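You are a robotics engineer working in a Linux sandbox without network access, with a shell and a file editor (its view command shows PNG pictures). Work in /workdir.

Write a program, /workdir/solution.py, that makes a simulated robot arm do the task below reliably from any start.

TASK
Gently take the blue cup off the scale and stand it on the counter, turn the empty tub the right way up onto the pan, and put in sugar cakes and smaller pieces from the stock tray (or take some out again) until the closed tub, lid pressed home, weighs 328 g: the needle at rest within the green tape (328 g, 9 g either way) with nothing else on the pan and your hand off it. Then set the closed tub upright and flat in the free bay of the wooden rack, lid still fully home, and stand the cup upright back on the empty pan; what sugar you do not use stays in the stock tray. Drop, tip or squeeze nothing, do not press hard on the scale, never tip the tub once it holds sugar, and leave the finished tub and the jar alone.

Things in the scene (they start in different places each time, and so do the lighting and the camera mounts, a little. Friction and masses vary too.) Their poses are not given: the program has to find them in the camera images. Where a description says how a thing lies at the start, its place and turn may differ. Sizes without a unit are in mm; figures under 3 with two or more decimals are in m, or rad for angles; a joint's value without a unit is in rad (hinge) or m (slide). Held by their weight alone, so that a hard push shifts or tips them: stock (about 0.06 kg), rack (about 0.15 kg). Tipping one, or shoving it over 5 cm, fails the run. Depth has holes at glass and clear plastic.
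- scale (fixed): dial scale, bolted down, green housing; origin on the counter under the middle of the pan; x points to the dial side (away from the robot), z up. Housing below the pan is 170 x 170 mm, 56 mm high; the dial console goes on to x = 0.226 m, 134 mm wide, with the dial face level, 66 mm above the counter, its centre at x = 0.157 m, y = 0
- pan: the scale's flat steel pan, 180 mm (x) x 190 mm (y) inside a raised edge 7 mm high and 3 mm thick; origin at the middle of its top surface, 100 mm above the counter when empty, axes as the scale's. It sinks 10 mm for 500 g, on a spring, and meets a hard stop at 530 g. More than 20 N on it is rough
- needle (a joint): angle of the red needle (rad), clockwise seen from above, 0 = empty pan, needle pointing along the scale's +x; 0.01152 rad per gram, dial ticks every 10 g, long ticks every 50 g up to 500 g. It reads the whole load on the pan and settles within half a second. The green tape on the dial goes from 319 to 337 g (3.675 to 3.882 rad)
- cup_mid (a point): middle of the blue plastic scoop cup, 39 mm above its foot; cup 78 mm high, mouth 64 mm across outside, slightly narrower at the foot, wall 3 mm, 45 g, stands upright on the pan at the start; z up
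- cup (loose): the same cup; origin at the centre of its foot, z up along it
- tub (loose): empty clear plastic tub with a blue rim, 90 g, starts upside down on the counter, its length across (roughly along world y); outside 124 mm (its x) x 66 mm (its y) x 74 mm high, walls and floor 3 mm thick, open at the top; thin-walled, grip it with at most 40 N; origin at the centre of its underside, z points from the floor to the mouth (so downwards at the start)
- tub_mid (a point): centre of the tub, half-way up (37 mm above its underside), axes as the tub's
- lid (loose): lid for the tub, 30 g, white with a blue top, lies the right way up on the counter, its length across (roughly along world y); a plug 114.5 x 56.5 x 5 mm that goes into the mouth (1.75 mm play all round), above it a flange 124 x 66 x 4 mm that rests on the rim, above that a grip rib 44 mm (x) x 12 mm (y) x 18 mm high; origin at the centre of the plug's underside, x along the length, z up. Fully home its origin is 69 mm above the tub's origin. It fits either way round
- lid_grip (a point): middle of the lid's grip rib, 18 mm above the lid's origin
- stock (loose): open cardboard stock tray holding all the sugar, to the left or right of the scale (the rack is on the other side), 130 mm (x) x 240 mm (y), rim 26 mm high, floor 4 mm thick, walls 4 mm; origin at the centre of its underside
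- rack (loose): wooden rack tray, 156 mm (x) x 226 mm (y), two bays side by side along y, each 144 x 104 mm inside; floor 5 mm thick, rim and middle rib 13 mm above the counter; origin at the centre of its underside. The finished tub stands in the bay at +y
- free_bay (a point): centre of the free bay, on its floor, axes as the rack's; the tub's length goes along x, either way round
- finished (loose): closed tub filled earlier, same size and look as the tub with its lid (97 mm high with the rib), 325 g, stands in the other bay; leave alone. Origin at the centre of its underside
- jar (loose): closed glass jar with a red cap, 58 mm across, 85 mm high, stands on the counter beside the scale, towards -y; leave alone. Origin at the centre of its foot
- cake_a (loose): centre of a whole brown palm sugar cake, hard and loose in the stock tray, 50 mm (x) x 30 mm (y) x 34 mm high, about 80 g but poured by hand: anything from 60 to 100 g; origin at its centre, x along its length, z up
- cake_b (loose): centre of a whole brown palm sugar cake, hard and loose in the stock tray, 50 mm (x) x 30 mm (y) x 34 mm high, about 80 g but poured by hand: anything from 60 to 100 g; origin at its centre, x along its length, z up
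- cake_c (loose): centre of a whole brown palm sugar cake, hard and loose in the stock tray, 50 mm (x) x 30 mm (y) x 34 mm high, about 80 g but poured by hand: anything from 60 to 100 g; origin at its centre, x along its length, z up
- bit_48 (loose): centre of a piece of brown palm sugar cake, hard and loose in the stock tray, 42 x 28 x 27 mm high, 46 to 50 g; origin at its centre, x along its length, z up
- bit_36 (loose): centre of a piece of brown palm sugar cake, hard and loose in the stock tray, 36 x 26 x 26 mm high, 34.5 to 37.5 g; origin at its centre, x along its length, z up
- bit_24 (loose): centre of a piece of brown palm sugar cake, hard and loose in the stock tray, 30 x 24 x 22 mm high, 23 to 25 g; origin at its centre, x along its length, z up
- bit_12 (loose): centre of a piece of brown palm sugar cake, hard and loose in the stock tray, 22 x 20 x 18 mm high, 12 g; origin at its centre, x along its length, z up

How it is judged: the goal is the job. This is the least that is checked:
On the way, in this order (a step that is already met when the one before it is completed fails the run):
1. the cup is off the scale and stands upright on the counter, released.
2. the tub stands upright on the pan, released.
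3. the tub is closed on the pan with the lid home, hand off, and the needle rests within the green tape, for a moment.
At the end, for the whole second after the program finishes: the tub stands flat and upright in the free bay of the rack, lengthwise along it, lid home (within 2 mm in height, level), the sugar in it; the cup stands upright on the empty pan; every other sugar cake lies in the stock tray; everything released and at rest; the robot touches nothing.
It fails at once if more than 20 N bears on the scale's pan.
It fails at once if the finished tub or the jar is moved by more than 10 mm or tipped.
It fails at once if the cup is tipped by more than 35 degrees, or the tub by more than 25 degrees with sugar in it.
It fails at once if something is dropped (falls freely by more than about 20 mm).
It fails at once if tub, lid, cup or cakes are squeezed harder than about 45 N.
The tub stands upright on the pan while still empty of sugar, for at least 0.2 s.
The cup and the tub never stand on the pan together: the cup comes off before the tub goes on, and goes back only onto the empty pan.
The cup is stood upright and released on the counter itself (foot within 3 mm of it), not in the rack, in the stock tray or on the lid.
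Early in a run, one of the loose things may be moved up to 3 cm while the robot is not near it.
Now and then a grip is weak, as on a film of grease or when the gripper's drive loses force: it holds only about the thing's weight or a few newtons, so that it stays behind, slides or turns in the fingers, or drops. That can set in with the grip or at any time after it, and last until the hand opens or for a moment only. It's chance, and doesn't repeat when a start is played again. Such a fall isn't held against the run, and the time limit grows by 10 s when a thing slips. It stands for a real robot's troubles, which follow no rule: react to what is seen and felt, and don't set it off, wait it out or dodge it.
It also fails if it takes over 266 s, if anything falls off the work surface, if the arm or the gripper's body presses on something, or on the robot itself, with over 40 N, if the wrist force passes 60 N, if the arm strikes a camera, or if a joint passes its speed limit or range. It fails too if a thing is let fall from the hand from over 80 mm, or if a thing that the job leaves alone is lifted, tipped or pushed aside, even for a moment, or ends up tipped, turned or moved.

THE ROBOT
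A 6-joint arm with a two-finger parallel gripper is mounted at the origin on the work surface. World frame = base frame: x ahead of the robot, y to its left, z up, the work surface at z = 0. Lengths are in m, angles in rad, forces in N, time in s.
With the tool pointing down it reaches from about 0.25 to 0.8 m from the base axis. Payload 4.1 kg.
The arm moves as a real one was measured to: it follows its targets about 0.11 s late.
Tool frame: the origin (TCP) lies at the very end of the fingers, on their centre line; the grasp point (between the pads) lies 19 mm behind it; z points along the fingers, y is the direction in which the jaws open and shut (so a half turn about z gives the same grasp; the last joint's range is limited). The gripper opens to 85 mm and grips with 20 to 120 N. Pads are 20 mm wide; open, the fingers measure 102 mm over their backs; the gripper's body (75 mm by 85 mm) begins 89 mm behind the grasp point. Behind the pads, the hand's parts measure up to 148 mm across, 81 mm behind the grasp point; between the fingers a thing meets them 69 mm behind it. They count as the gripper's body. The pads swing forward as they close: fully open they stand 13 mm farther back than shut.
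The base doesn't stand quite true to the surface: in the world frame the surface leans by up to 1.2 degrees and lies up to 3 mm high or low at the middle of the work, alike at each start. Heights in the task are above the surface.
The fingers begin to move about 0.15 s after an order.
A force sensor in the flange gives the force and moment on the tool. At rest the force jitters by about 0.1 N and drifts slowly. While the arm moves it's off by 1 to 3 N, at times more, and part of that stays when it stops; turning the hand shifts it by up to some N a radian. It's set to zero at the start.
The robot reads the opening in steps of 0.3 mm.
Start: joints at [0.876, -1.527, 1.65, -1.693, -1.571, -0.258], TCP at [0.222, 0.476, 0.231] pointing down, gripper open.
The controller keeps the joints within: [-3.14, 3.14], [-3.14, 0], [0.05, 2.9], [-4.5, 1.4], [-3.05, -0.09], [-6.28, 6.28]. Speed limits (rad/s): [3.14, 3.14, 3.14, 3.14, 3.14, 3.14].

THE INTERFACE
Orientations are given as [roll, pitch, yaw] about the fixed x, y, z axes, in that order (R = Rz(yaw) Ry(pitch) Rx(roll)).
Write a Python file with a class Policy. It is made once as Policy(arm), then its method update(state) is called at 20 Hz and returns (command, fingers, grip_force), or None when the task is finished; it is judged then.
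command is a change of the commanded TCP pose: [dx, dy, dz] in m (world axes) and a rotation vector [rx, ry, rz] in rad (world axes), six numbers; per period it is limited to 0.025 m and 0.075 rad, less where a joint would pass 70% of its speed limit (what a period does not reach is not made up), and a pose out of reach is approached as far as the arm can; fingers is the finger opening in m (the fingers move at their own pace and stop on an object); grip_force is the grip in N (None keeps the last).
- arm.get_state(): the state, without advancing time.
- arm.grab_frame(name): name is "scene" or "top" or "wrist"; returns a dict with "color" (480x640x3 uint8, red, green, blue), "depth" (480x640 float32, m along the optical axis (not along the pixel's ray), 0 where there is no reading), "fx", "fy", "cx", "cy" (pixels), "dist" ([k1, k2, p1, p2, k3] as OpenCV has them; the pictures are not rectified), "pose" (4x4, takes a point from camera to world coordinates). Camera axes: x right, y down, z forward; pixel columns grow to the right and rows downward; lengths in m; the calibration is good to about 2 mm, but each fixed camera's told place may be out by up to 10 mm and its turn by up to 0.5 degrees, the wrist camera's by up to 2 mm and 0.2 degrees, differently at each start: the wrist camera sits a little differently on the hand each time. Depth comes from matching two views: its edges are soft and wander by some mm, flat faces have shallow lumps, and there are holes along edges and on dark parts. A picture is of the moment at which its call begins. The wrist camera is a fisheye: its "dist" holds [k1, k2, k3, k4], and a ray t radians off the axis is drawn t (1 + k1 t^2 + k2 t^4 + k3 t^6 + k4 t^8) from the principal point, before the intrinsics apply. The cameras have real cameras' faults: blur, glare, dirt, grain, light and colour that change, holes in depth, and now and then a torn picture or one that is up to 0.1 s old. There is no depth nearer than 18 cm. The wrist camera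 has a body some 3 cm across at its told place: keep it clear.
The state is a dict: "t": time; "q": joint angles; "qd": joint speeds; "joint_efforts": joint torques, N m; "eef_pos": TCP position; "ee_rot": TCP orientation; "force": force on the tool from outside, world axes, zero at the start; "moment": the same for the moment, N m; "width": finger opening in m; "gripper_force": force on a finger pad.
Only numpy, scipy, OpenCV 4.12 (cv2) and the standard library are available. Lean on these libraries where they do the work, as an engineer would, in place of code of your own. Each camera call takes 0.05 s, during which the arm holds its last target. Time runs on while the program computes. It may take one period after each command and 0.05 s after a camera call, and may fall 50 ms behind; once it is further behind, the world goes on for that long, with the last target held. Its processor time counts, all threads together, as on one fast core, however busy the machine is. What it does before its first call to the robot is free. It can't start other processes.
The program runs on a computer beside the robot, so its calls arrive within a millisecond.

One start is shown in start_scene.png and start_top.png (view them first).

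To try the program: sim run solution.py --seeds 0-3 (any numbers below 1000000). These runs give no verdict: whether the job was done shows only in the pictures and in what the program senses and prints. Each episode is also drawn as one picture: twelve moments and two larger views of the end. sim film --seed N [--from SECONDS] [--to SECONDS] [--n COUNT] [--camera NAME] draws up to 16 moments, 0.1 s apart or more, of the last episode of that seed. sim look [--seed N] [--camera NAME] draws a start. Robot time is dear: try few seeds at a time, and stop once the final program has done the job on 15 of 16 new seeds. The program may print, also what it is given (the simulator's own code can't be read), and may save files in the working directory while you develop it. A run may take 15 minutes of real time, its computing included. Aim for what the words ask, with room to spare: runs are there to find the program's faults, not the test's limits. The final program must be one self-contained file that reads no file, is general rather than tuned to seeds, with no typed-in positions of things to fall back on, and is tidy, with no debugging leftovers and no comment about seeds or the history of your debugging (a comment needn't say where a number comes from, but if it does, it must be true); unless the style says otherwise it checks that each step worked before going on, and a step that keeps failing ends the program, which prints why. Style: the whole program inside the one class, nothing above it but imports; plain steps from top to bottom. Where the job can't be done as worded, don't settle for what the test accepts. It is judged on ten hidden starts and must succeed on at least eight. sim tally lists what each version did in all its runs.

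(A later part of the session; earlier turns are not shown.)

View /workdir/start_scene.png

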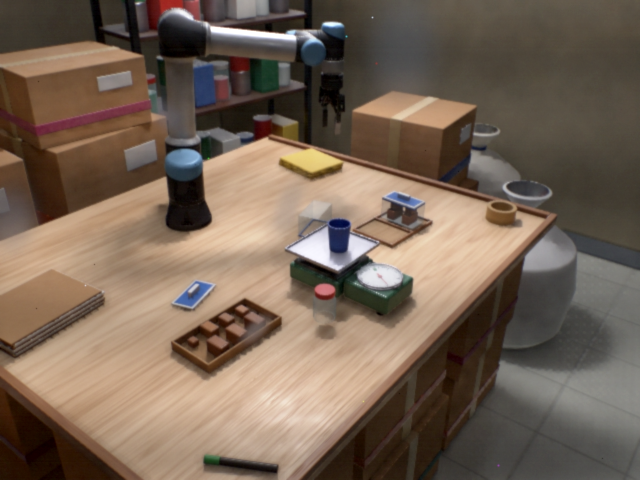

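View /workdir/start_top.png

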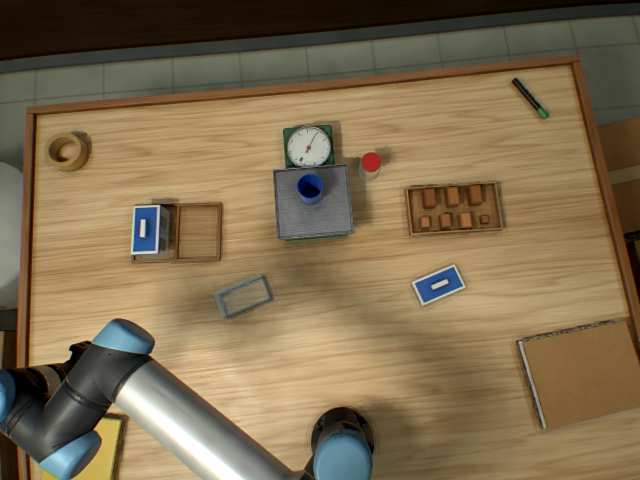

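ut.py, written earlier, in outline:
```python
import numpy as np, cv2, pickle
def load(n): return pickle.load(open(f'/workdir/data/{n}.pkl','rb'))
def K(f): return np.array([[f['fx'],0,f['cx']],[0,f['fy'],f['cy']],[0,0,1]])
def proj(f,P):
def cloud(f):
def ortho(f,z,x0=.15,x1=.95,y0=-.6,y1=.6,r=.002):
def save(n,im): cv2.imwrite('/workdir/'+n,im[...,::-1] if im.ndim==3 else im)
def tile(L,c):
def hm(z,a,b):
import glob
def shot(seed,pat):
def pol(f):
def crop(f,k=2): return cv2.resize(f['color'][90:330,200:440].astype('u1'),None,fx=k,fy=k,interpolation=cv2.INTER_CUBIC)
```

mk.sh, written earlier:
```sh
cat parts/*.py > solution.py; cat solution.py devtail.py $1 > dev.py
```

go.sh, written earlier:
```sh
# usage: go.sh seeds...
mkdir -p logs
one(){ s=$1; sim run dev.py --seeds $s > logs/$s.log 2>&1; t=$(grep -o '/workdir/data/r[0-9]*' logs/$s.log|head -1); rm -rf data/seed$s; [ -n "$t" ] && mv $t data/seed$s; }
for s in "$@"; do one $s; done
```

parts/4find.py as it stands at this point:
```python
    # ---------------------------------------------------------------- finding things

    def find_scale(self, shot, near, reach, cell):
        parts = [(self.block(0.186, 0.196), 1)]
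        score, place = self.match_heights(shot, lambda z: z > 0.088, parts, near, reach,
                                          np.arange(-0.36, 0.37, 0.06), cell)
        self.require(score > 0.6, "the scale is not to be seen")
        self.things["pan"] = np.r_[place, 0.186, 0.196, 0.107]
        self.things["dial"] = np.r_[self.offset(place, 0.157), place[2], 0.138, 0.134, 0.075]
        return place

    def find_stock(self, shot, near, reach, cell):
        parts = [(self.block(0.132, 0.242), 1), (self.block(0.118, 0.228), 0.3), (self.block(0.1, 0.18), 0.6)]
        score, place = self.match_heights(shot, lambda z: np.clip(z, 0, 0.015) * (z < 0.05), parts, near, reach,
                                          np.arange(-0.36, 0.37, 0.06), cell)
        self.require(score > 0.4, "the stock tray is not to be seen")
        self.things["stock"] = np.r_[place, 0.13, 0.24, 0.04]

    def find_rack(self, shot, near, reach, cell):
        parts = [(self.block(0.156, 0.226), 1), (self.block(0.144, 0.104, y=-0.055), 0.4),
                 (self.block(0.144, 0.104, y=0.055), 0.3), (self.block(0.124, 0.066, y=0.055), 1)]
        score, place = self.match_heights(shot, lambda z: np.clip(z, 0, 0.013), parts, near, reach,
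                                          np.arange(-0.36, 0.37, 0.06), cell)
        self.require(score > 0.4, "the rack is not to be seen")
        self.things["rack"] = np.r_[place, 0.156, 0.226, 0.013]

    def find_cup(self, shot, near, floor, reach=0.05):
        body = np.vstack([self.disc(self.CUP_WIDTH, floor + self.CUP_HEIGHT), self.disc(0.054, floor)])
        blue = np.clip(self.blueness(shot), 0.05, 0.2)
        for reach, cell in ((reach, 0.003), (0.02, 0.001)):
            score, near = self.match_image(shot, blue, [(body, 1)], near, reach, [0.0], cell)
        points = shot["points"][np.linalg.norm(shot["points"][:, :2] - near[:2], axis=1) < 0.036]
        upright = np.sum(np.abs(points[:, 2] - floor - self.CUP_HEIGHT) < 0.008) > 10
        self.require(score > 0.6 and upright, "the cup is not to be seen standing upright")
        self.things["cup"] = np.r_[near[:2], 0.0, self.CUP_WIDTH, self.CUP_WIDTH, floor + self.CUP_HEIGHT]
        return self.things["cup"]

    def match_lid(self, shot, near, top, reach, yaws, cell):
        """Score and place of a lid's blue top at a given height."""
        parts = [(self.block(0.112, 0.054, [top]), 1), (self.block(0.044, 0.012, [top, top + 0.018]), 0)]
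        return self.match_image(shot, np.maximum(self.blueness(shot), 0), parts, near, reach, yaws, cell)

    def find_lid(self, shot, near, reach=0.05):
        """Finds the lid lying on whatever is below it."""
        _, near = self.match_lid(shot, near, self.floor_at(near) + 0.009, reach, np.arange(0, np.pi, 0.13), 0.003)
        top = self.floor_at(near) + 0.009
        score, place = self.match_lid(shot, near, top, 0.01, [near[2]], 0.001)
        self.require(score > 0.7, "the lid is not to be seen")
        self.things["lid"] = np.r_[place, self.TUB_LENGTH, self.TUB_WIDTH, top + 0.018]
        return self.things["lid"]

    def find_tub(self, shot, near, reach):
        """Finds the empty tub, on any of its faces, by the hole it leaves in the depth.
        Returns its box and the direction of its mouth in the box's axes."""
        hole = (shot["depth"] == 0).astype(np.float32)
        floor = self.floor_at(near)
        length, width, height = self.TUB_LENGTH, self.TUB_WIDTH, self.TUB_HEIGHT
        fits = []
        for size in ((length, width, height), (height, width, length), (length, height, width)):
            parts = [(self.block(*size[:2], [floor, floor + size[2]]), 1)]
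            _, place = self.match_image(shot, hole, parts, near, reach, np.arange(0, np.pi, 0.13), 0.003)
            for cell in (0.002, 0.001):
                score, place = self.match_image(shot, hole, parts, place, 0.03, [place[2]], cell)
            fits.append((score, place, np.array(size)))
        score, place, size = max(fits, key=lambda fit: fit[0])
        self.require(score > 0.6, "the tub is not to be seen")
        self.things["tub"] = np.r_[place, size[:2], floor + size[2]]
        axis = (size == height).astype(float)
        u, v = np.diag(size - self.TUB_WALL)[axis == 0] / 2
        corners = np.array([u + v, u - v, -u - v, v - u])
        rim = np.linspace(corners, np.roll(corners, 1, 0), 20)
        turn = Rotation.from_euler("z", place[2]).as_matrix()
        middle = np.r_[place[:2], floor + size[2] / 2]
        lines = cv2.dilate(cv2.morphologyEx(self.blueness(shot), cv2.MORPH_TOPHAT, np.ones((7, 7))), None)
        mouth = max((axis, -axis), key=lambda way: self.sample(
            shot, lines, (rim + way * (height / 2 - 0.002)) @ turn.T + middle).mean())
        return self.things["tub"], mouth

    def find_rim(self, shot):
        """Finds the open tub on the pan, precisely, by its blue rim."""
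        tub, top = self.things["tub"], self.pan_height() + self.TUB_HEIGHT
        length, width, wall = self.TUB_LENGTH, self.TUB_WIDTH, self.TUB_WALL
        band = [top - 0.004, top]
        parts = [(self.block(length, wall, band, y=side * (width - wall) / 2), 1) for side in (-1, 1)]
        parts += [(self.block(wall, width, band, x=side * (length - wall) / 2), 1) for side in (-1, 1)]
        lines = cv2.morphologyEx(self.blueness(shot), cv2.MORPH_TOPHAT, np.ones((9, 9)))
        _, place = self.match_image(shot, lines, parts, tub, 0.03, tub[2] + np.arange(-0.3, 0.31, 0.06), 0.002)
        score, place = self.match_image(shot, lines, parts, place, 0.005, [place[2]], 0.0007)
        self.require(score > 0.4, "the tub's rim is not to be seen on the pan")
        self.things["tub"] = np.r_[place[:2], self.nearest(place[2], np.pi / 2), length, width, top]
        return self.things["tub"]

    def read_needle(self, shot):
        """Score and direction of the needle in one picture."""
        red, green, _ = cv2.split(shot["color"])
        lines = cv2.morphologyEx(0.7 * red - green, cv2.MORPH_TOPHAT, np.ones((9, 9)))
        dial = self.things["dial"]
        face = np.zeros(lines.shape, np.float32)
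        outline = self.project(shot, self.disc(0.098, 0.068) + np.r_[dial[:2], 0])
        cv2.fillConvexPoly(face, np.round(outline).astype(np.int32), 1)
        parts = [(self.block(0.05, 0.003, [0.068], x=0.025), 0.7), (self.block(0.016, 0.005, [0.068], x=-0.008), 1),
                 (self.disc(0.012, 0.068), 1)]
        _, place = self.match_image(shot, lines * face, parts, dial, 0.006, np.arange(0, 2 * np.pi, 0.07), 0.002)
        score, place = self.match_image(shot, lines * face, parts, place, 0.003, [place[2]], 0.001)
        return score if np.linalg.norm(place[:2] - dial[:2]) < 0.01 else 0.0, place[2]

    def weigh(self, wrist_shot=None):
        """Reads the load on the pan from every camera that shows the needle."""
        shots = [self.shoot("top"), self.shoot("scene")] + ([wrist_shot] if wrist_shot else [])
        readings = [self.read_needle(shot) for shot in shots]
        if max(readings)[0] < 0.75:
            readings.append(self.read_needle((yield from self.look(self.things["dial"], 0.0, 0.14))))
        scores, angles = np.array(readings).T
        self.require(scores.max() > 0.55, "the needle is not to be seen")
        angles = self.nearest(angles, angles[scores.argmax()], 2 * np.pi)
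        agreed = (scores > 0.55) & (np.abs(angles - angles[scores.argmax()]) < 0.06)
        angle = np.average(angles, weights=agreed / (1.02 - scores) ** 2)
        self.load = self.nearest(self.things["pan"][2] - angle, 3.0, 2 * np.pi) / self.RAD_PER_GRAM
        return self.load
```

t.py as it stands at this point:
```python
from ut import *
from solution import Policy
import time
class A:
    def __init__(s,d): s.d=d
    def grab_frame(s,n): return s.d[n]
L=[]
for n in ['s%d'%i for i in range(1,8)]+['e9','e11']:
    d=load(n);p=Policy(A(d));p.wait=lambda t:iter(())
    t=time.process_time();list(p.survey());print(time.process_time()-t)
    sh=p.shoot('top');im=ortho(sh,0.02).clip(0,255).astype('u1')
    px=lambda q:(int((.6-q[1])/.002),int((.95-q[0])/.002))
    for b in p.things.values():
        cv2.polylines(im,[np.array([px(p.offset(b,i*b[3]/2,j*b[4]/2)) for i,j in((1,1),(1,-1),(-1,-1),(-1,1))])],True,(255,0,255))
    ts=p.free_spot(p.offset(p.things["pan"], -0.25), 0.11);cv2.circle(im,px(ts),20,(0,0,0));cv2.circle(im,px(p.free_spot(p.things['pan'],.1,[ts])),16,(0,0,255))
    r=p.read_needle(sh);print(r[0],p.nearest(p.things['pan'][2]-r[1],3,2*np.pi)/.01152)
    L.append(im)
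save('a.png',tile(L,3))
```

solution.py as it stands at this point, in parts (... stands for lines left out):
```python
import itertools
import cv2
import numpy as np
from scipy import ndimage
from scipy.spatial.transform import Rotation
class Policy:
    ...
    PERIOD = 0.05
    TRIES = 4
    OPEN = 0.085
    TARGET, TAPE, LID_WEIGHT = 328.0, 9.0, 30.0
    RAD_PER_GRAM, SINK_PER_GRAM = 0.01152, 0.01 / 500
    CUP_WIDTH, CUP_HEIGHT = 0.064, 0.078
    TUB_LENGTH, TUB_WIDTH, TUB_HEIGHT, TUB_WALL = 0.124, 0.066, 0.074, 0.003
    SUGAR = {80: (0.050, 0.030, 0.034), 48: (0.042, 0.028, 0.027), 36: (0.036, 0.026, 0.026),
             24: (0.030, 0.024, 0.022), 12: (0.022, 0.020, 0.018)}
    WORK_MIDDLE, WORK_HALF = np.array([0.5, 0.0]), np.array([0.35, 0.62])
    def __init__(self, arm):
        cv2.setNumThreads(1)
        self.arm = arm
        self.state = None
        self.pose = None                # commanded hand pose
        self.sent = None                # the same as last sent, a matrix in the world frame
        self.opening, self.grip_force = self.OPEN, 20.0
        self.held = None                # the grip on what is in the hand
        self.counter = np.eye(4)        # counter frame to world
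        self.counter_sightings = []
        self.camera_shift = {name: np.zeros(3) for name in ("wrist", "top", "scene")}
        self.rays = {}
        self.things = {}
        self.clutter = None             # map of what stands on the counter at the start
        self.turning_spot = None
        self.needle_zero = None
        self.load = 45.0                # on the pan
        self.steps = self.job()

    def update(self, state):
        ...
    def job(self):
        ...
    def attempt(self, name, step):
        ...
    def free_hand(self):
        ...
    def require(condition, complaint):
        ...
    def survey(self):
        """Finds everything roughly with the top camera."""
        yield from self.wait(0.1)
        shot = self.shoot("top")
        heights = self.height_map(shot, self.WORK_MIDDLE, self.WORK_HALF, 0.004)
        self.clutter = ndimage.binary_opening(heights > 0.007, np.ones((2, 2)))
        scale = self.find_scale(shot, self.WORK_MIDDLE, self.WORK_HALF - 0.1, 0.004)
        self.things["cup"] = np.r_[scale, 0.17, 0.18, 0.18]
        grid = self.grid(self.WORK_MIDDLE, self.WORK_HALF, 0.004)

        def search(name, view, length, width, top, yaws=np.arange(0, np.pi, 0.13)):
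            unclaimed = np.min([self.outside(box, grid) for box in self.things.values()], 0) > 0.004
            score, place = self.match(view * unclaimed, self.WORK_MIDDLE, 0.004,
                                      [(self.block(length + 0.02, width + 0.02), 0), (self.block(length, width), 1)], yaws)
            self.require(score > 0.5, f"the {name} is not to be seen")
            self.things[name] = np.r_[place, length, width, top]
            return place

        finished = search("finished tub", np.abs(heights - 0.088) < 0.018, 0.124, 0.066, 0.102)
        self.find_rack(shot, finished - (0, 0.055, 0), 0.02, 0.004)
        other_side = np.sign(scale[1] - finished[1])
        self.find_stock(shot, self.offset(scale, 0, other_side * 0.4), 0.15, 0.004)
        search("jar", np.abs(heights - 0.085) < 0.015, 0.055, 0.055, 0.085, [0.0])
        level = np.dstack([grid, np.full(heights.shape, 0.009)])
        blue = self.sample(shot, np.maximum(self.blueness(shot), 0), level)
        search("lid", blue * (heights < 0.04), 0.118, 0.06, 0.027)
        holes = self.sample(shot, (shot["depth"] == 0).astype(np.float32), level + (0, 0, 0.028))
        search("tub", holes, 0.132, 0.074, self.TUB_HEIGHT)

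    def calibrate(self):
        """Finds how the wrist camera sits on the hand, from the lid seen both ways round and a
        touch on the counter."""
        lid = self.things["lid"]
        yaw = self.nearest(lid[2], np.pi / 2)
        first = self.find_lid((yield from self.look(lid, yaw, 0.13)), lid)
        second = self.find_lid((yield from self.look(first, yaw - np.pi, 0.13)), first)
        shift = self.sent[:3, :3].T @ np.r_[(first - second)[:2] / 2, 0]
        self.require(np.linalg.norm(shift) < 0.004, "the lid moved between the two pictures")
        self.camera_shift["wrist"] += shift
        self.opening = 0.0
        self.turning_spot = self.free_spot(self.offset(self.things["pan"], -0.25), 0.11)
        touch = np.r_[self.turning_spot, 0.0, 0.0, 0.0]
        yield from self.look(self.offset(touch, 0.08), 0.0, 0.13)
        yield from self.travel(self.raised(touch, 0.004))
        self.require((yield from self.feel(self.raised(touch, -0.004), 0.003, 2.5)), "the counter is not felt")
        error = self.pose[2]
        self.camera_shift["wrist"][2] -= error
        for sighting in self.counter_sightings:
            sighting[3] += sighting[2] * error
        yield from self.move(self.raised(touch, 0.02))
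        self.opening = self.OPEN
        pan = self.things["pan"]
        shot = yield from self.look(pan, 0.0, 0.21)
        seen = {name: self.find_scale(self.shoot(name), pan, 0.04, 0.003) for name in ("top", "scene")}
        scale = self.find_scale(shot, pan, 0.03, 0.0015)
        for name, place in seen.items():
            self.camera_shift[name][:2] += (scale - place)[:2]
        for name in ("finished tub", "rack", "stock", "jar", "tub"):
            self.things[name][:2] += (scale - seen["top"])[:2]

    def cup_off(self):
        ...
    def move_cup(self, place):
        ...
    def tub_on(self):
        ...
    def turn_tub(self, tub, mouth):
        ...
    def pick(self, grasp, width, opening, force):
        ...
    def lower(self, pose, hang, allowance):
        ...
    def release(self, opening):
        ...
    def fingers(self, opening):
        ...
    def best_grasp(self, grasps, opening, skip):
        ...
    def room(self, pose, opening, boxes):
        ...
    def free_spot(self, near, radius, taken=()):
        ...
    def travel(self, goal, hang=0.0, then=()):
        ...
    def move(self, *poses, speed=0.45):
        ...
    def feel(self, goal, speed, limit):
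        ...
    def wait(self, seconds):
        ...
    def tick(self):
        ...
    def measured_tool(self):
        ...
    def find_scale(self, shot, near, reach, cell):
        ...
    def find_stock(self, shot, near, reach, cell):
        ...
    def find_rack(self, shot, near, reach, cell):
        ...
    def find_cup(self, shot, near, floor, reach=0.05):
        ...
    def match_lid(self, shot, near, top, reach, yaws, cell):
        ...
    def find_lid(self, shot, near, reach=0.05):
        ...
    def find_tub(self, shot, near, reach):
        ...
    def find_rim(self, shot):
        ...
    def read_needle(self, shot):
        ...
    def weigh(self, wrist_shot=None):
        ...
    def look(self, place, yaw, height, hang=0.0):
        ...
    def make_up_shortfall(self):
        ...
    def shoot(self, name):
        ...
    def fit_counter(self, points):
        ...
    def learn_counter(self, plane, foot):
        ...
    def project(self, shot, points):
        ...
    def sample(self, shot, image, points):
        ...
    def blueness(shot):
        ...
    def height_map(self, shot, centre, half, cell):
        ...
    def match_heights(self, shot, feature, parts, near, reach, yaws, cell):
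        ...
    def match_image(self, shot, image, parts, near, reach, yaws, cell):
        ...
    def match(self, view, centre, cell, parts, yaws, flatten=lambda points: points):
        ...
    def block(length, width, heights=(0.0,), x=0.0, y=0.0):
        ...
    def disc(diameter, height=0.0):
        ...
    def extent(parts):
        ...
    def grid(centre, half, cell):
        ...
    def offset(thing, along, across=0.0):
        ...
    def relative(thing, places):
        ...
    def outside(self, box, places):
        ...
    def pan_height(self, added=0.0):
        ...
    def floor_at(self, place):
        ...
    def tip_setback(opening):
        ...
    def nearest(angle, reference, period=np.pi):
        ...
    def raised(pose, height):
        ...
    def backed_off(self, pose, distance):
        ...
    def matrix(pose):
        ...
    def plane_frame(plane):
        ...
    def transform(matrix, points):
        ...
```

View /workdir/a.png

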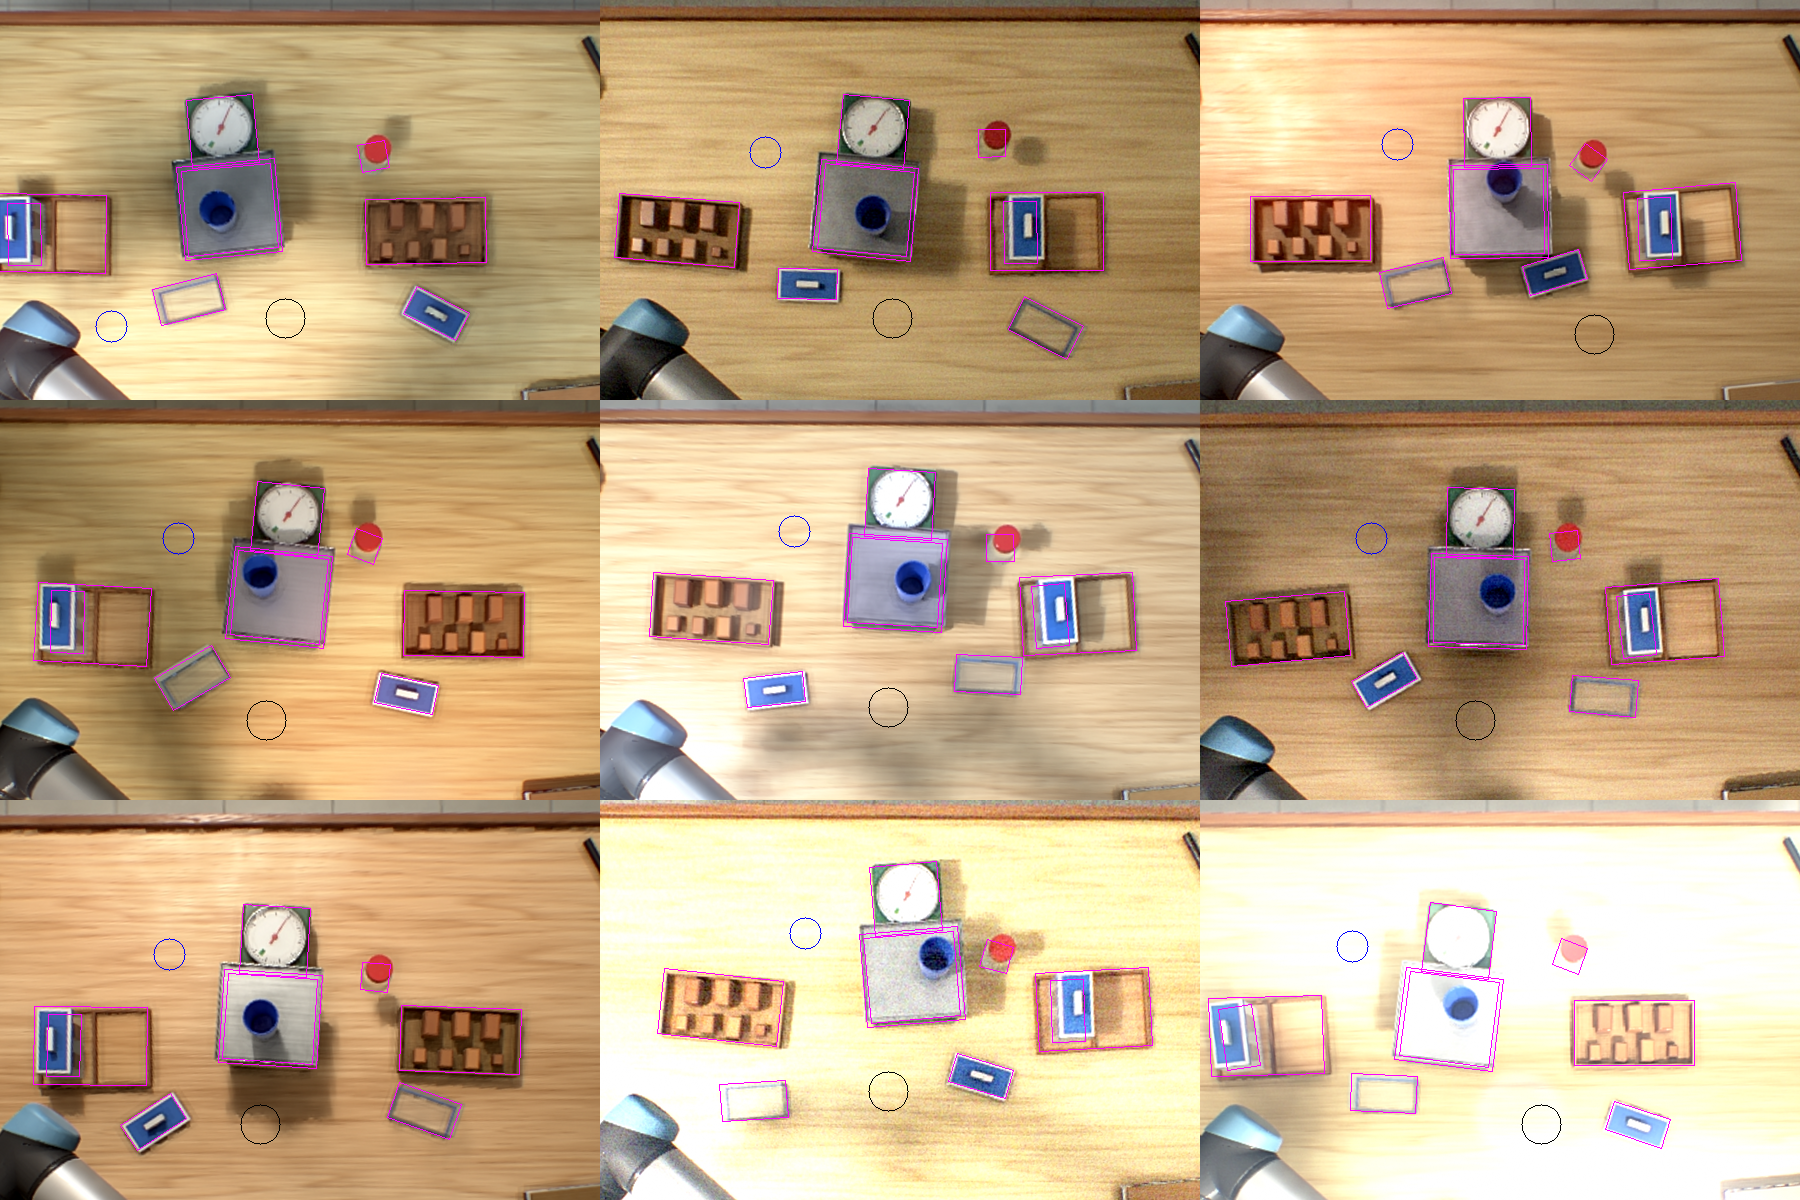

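```bash
cd /workdir; sed -i 's/max(readings)\[0\] < 0.75/max(readings)[0] < 0.85/; s/scores.max() > 0.55/scores.max() > 0.72/; s/(scores > 0.55)/(scores > 0.72)/' parts/4find.py; sh mk.sh exp1.py; time sh go.sh 2; cat logs/2.log
```

```text
seed 2: ran (67.08 s, 0.23 s of it while the program computed)
  peaks (forces smoothed over 0.04 s; joint_speed as a share of its limit): {'wrist_N': 15.64, 'joint_speed': 0.51}
  printed:
    TAG /workdir/data/r251027
    0.1 find_scale 0.97 [ 0.5295  0.069  -0.1077]
    0.1 find_rack 0.86 None
    0.1 find_stock 0.86 None
    2.7 find_lid 0.93 [0.4029 0.2014 1.5388 0.124  0.066  0.027 ]
    7.3 find_lid 0.95 [0.4021 0.2026 1.5353 0.124  0.066  0.027 ]
    16 s: trying to calibrate the wrist camera: the scale is not to be seen
    19.1 find_lid 0.93 [0.4025 0.2031 1.5397 0.124  0.066  0.027 ]
    23.8 find_lid 0.95 [0.4024 0.2029 1.5392 0.124  0.066  0.027 ]
    32 s: trying to calibrate the wrist camera: the scale is not to be seen
    35.7 find_lid 0.93 [0.4025 0.203  1.5381 0.124  0.066  0.027 ]
    40.4 find_lid 0.95 [0.4024 0.2029 1.5397 0.124  0.066  0.027 ]
    49 s: trying to calibrate the wrist camera: the scale is not to be seen
    52.3 find_lid 0.93 [0.4024 0.203  1.5377 0.124  0.066  0.027 ]
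    57.0 find_lid 0.95 [0.4025 0.203  1.5397 0.124  0.066  0.027 ]
    65 s: trying to calibrate the wrist camera: the scale is not to be seen
    Stopped at 65 s: could not calibrate the wrist camera in 4 tries
    65.5 END
seed 2 drawn, picture: /workdir/pics/film_13_2.png
1 run

real	1m17.149s
user	0m0.038s
sys	0m0.010s
```

```bash
cd /workdir; ls data/seed2 | head -8; python3 -c "
from ut import *
L=[]
for n in ('top','scene','wrist'):
    f=shot(2,'01[3-6]*'+n);p=pol(f);pan=f['things']['pan']
    L.append(cv2.resize(hm(p.height_map(f,pan,[.2,.2],.003 if n!='wrist' else .0015),.06,.12),(500,500),interpolation=0))
    try: print(p.find_scale(f,pan,.04,.003 if n!='wrist' else .0015))
    except Exception as e: print(e)
save('a.png',tile(L,3))
T=np.loadtxt('data/seed2/trace.txt');print(T[(T[:,0]>11)&(T[:,0]<14)][:,[0,3,8,9,14]])
"
```

View /workdir/a.png

```text
000.1_top.pkl
002.7_wrist.pkl
007.3_wrist.pkl
010.8_wrist.pkl
015.7_top.pkl
015.7_wrist.pkl
019.1_wrist.pkl
023.8_wrist.pkl
the scale is not to be seen
Traceback (most recent call last):
  File "<string>", line 5, in <module>
    f=shot(2,'01[3-6]*'+n);p=pol(f);pan=f['things']['pan']
  File "/workdir/ut.py", line 33, in shot
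    f=pickle.load(open(sorted(glob.glob(f'/workdir/data/seed{seed}/{pat}*.pkl'))[-1],'rb')) if seed is not None else pickle.load(open(pat,'rb'))
                       ~~~~~~~~~~~~~~~~~~~~~~~~~~~~~~~~~~~~~~~~~~~~~~~~~~~~~~~~~^^^^
IndexError: list index out of range
```

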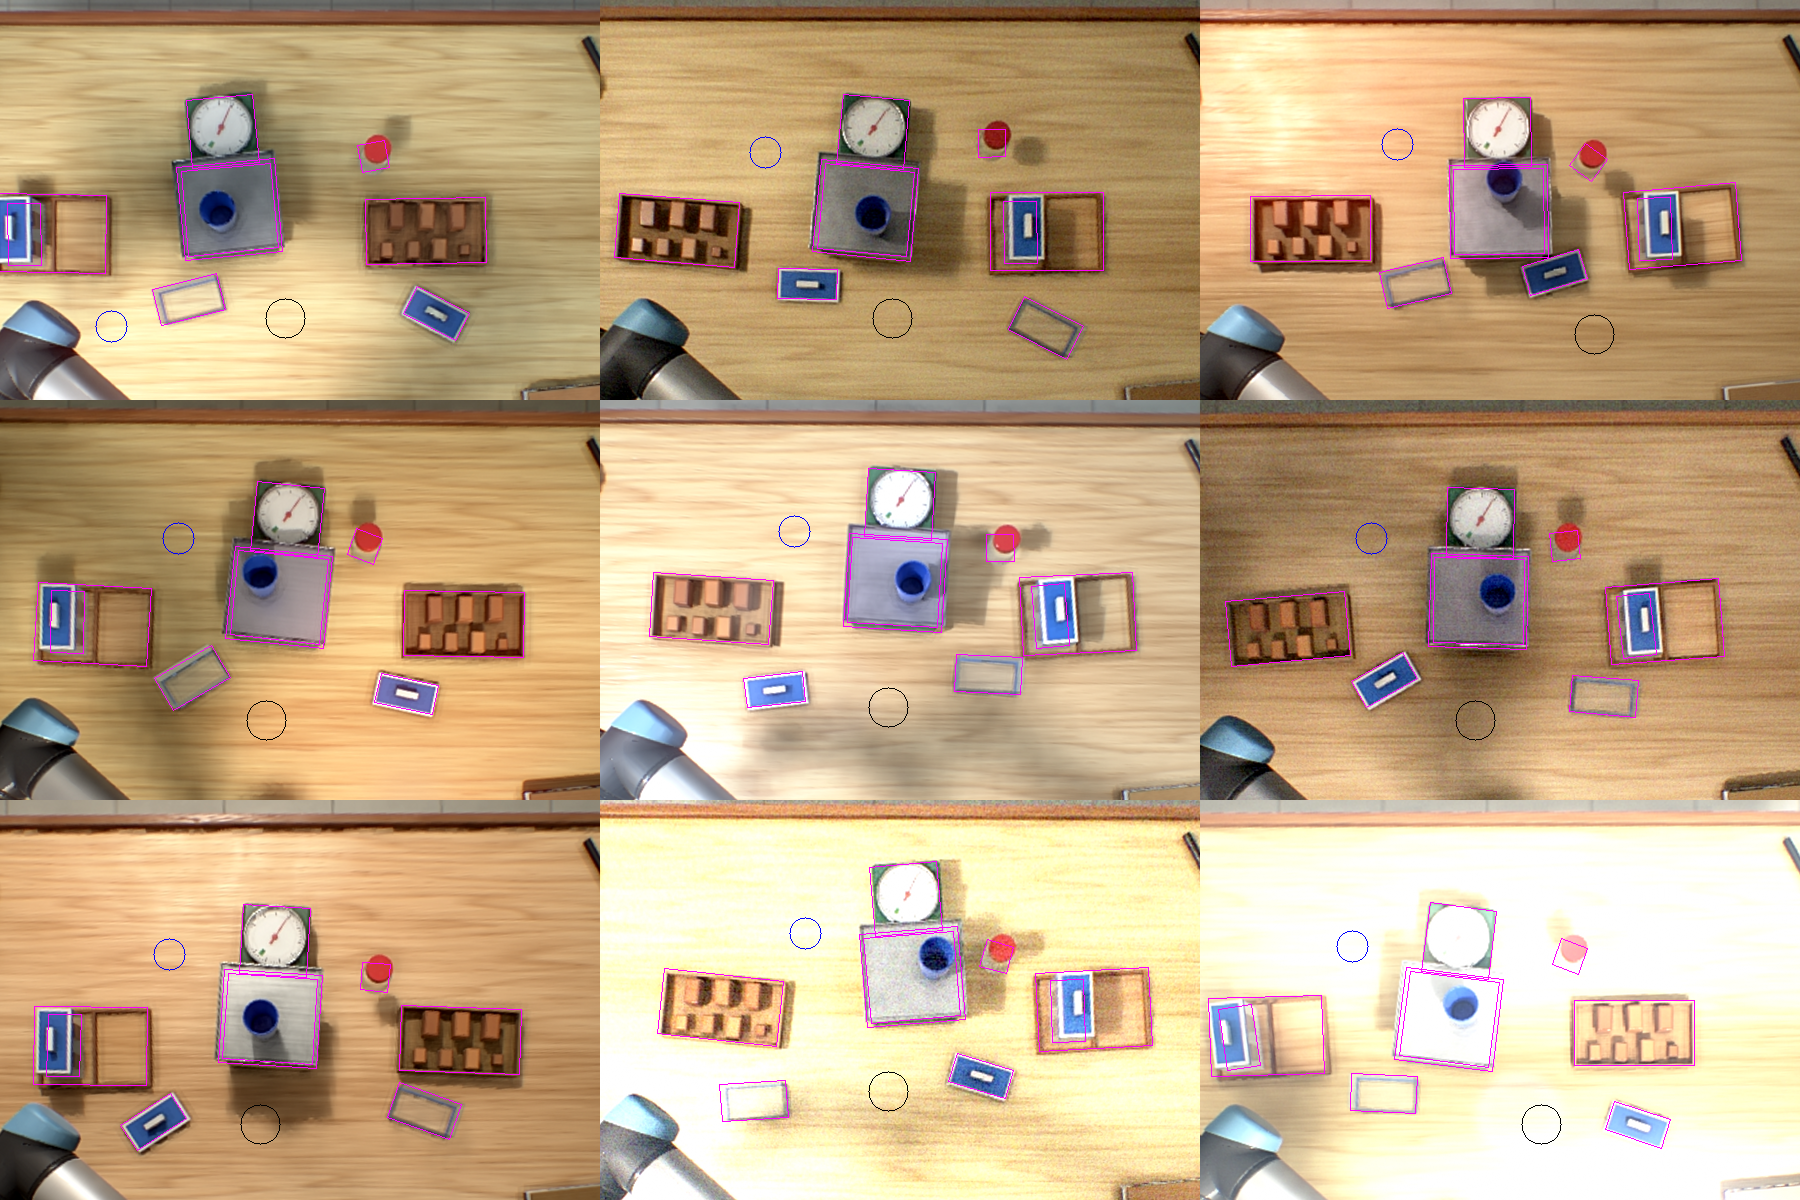

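```bash
cd /workdir; cat > ed.py <<'E'
import glob
def rep(a,b):
    hits=[f for f in glob.glob('/workdir/parts/*.py') if a in open(f).read()]
    assert len(hits)==1 and open(hits[0]).read().count(a)==1,(a,hits)
    s=open(hits[0]).read();open(hits[0],'w').write(s.replace(a,b))
def func(name,new):
    import re
    for f in glob.glob('/workdir/parts/*.py'):
        s=open(f).read();m=re.search(r'    def %s\(.*?(?=^    (def |@|# ---)|\Z)'%name,s,re.S|re.M)
        if m: open(f,'w').write(s[:m.start()]+(new.strip('\n')+'\n\n' if new else '')+s[m.end():]);return
    assert 0,name
E
python3 - <<'E'
from ed import *
rep('''        seen = {name: self.find_scale(self.shoot(name), pan, 0.04, 0.003) for name in ("top", "scene")}
''','')
rep('in seen.items()','in self.scale_seen.items()')
rep('seen["top"]','self.scale_seen["top"]')
rep('''        scale = self.find_scale(shot, self.WORK_MIDDLE, self.WORK_HALF - 0.1, 0.004)
''','''        for name, view in (("scene", self.shoot("scene")), ("top", shot)):
            self.scale_seen[name] = self.find_scale(view, self.WORK_MIDDLE, self.WORK_HALF - 0.15, 0.004)
        scale = self.scale_seen["top"]
''')
rep('        self.needle_zero = None\n','        self.scale_seen = {}            # where each fixed camera puts the scale\n')
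E
sh mk.sh exp1.py; sed -i "s/+\['e9','e11'\]//; s/print(time.process_time()-t)/print(p.scale_seen)/" t.py; python3 t.py;  python3 -c "
from ut import *
f=shot(2,'015*wrist');p=pol(f);print(p.find_scale(f,p.things['pan'],.03,.0015),p.read_needle(f),p.find_cup(f,p.things['pan'],.099,.08))
" && sh go.sh 2; cat logs/2.log
```

```text
{'scene': array([0.5179, 0.1541, 0.0307]), 'top': array([0.5306, 0.1404, 0.0923])}
0.9408878820606271 44.76031242997596
{'scene': array([ 0.5092,  0.0907, -0.2001]), 'top': array([ 0.5295,  0.0683, -0.0935])}
0.9390014721992564 46.98970816720718
{'scene': array([ 0.5035,  0.0242, -0.1199]), 'top': array([0.5274, 0.0022, 0.0132])}
0.9453233800956664 45.05959344379502
{'scene': array([ 0.5318,  0.0609, -0.1969]), 'top': array([ 0.5552,  0.0416, -0.104 ])}
0.933755556334663 45.59102502559417
{'scene': array([ 0.5768,  0.0285, -0.1823]), 'top': array([ 0.5843,  0.0092, -0.0589])}
0.9411797266878249 45.786556907519454
{'scene': array([ 0.5394,  0.053 , -0.2002]), 'top': array([ 0.5471,  0.042 , -0.022 ])}
0.9325961004878436 45.499589325199594
{'scene': array([ 0.5051,  0.0886, -0.214 ]), 'top': array([ 0.5119,  0.0595, -0.0633])}
0.9220116792009669 45.47102403626589
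[ 0.5327  0.0583 -0.0967] (0.9178087147630478, np.float64(5.654492568764836)) [0.5035 0.0435 0.     0.064  0.064  0.177 ]
seed 2: ran (59.66 s, 0.91 s of it while the program computed)
  peaks (forces smoothed over 0.04 s; joint_speed as a share of its limit): {'wrist_N': 14.67, 'joint_speed': 0.64}
  printed:
    TAG /workdir/data/r251027
    0.1 find_scale 0.84 [ 0.5018  0.0926 -0.1824]
    0.1 find_scale 0.97 [ 0.5295  0.069  -0.1077]
    0.1 find_rack 0.86 None
    0.1 find_stock 0.86 None
    2.9 find_lid 0.93 [0.4029 0.2013 1.5399 0.124  0.066  0.027 ]
    7.5 find_lid 0.95 [0.4022 0.2025 1.5356 0.124  0.066  0.027 ]
    15.9 find_scale 0.90 [ 0.5326  0.0585 -0.0978]
    15.9 calibrate -> None pose [0.4495 0.0689 0.2098 0.     0.    ] w 0.0851 gf 0.0 {'wrist': array([ 0.0006, -0.0004, -0.0001]), 'top': array([ 0.0031, -0.0105,  0.    ]), 'scene': array([ 0.0308, -0.0341,  0.    ])}
    16.5 find_cup 0.98 [0.5035 0.0435 0.     0.064  0.064  0.1771]
    19.8 pick -> None pose [0.5035 0.0435 0.1501 0.     0.    ] w 0.0625 gf 28.7 
    24.2 lower -> 0.0012854658906341146 pose [0.648  0.272  0.0443 0.     0.    ] w 0.0625 gf 28.7 
    26.1 find_cup 0.88 [0.6465 0.2708 0.     0.064  0.064  0.078 ]
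    26.1 read_needle 0.91 0.00 -1.2
    26.1 read_needle 0.70 0.00 263.5
    28.1 read_needle 0.95 0.95 -0.2
    28.1 weigh -> -0.2143163598594523 pose [0.6088 0.0432 0.1401 0.     0.    ] w 0.0851 gf 0.0 
    31.1 find_tub 0.94 (array([ 0.3061, -0.2972,  1.09  ,  0.124 ,  0.066 ,  0.074 ]), array([-0., -0., -1.]))
    34.8 pick -> None pose [ 0.3061 -0.2972  0.059   1.09   -0.7854] w 0.0645 gf 33.1 
    38.9 lower -> 0.0027047570763743395 pose [0.312  0.038  0.0647 1.5708 0.7854] w 0.0645 gf 33.2 
    41.5 find_tub 0.63 (array([0.3103, 0.0252, 1.5486, 0.074 , 0.066 , 0.124 ]), array([-1., -0., -0.]))
    45.4 pick -> None pose [ 0.31    0.0112  0.068   1.5486 -0.7854] w 0.0645 gf 33.1 
    49.7 lower -> 0.0 pose [0.5324 0.0565 0.1485 1.473  0.7854] w 0.0645 gf 33.5 
    53 s: trying to stand the tub on the pan: the tub is not to be seen
    55 s: trying to stand the tub on the pan: the tub is not to be seen
    56 s: trying to stand the tub on the pan: the tub is not to be seen
    58 s: trying to stand the tub on the pan: the tub is not to be seen
    Stopped at 58 s: could not stand the tub on the pan in 4 tries
    58.1 END
seed 2 drawn, picture: /workdir/pics/film_14_2.png
1 run
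```

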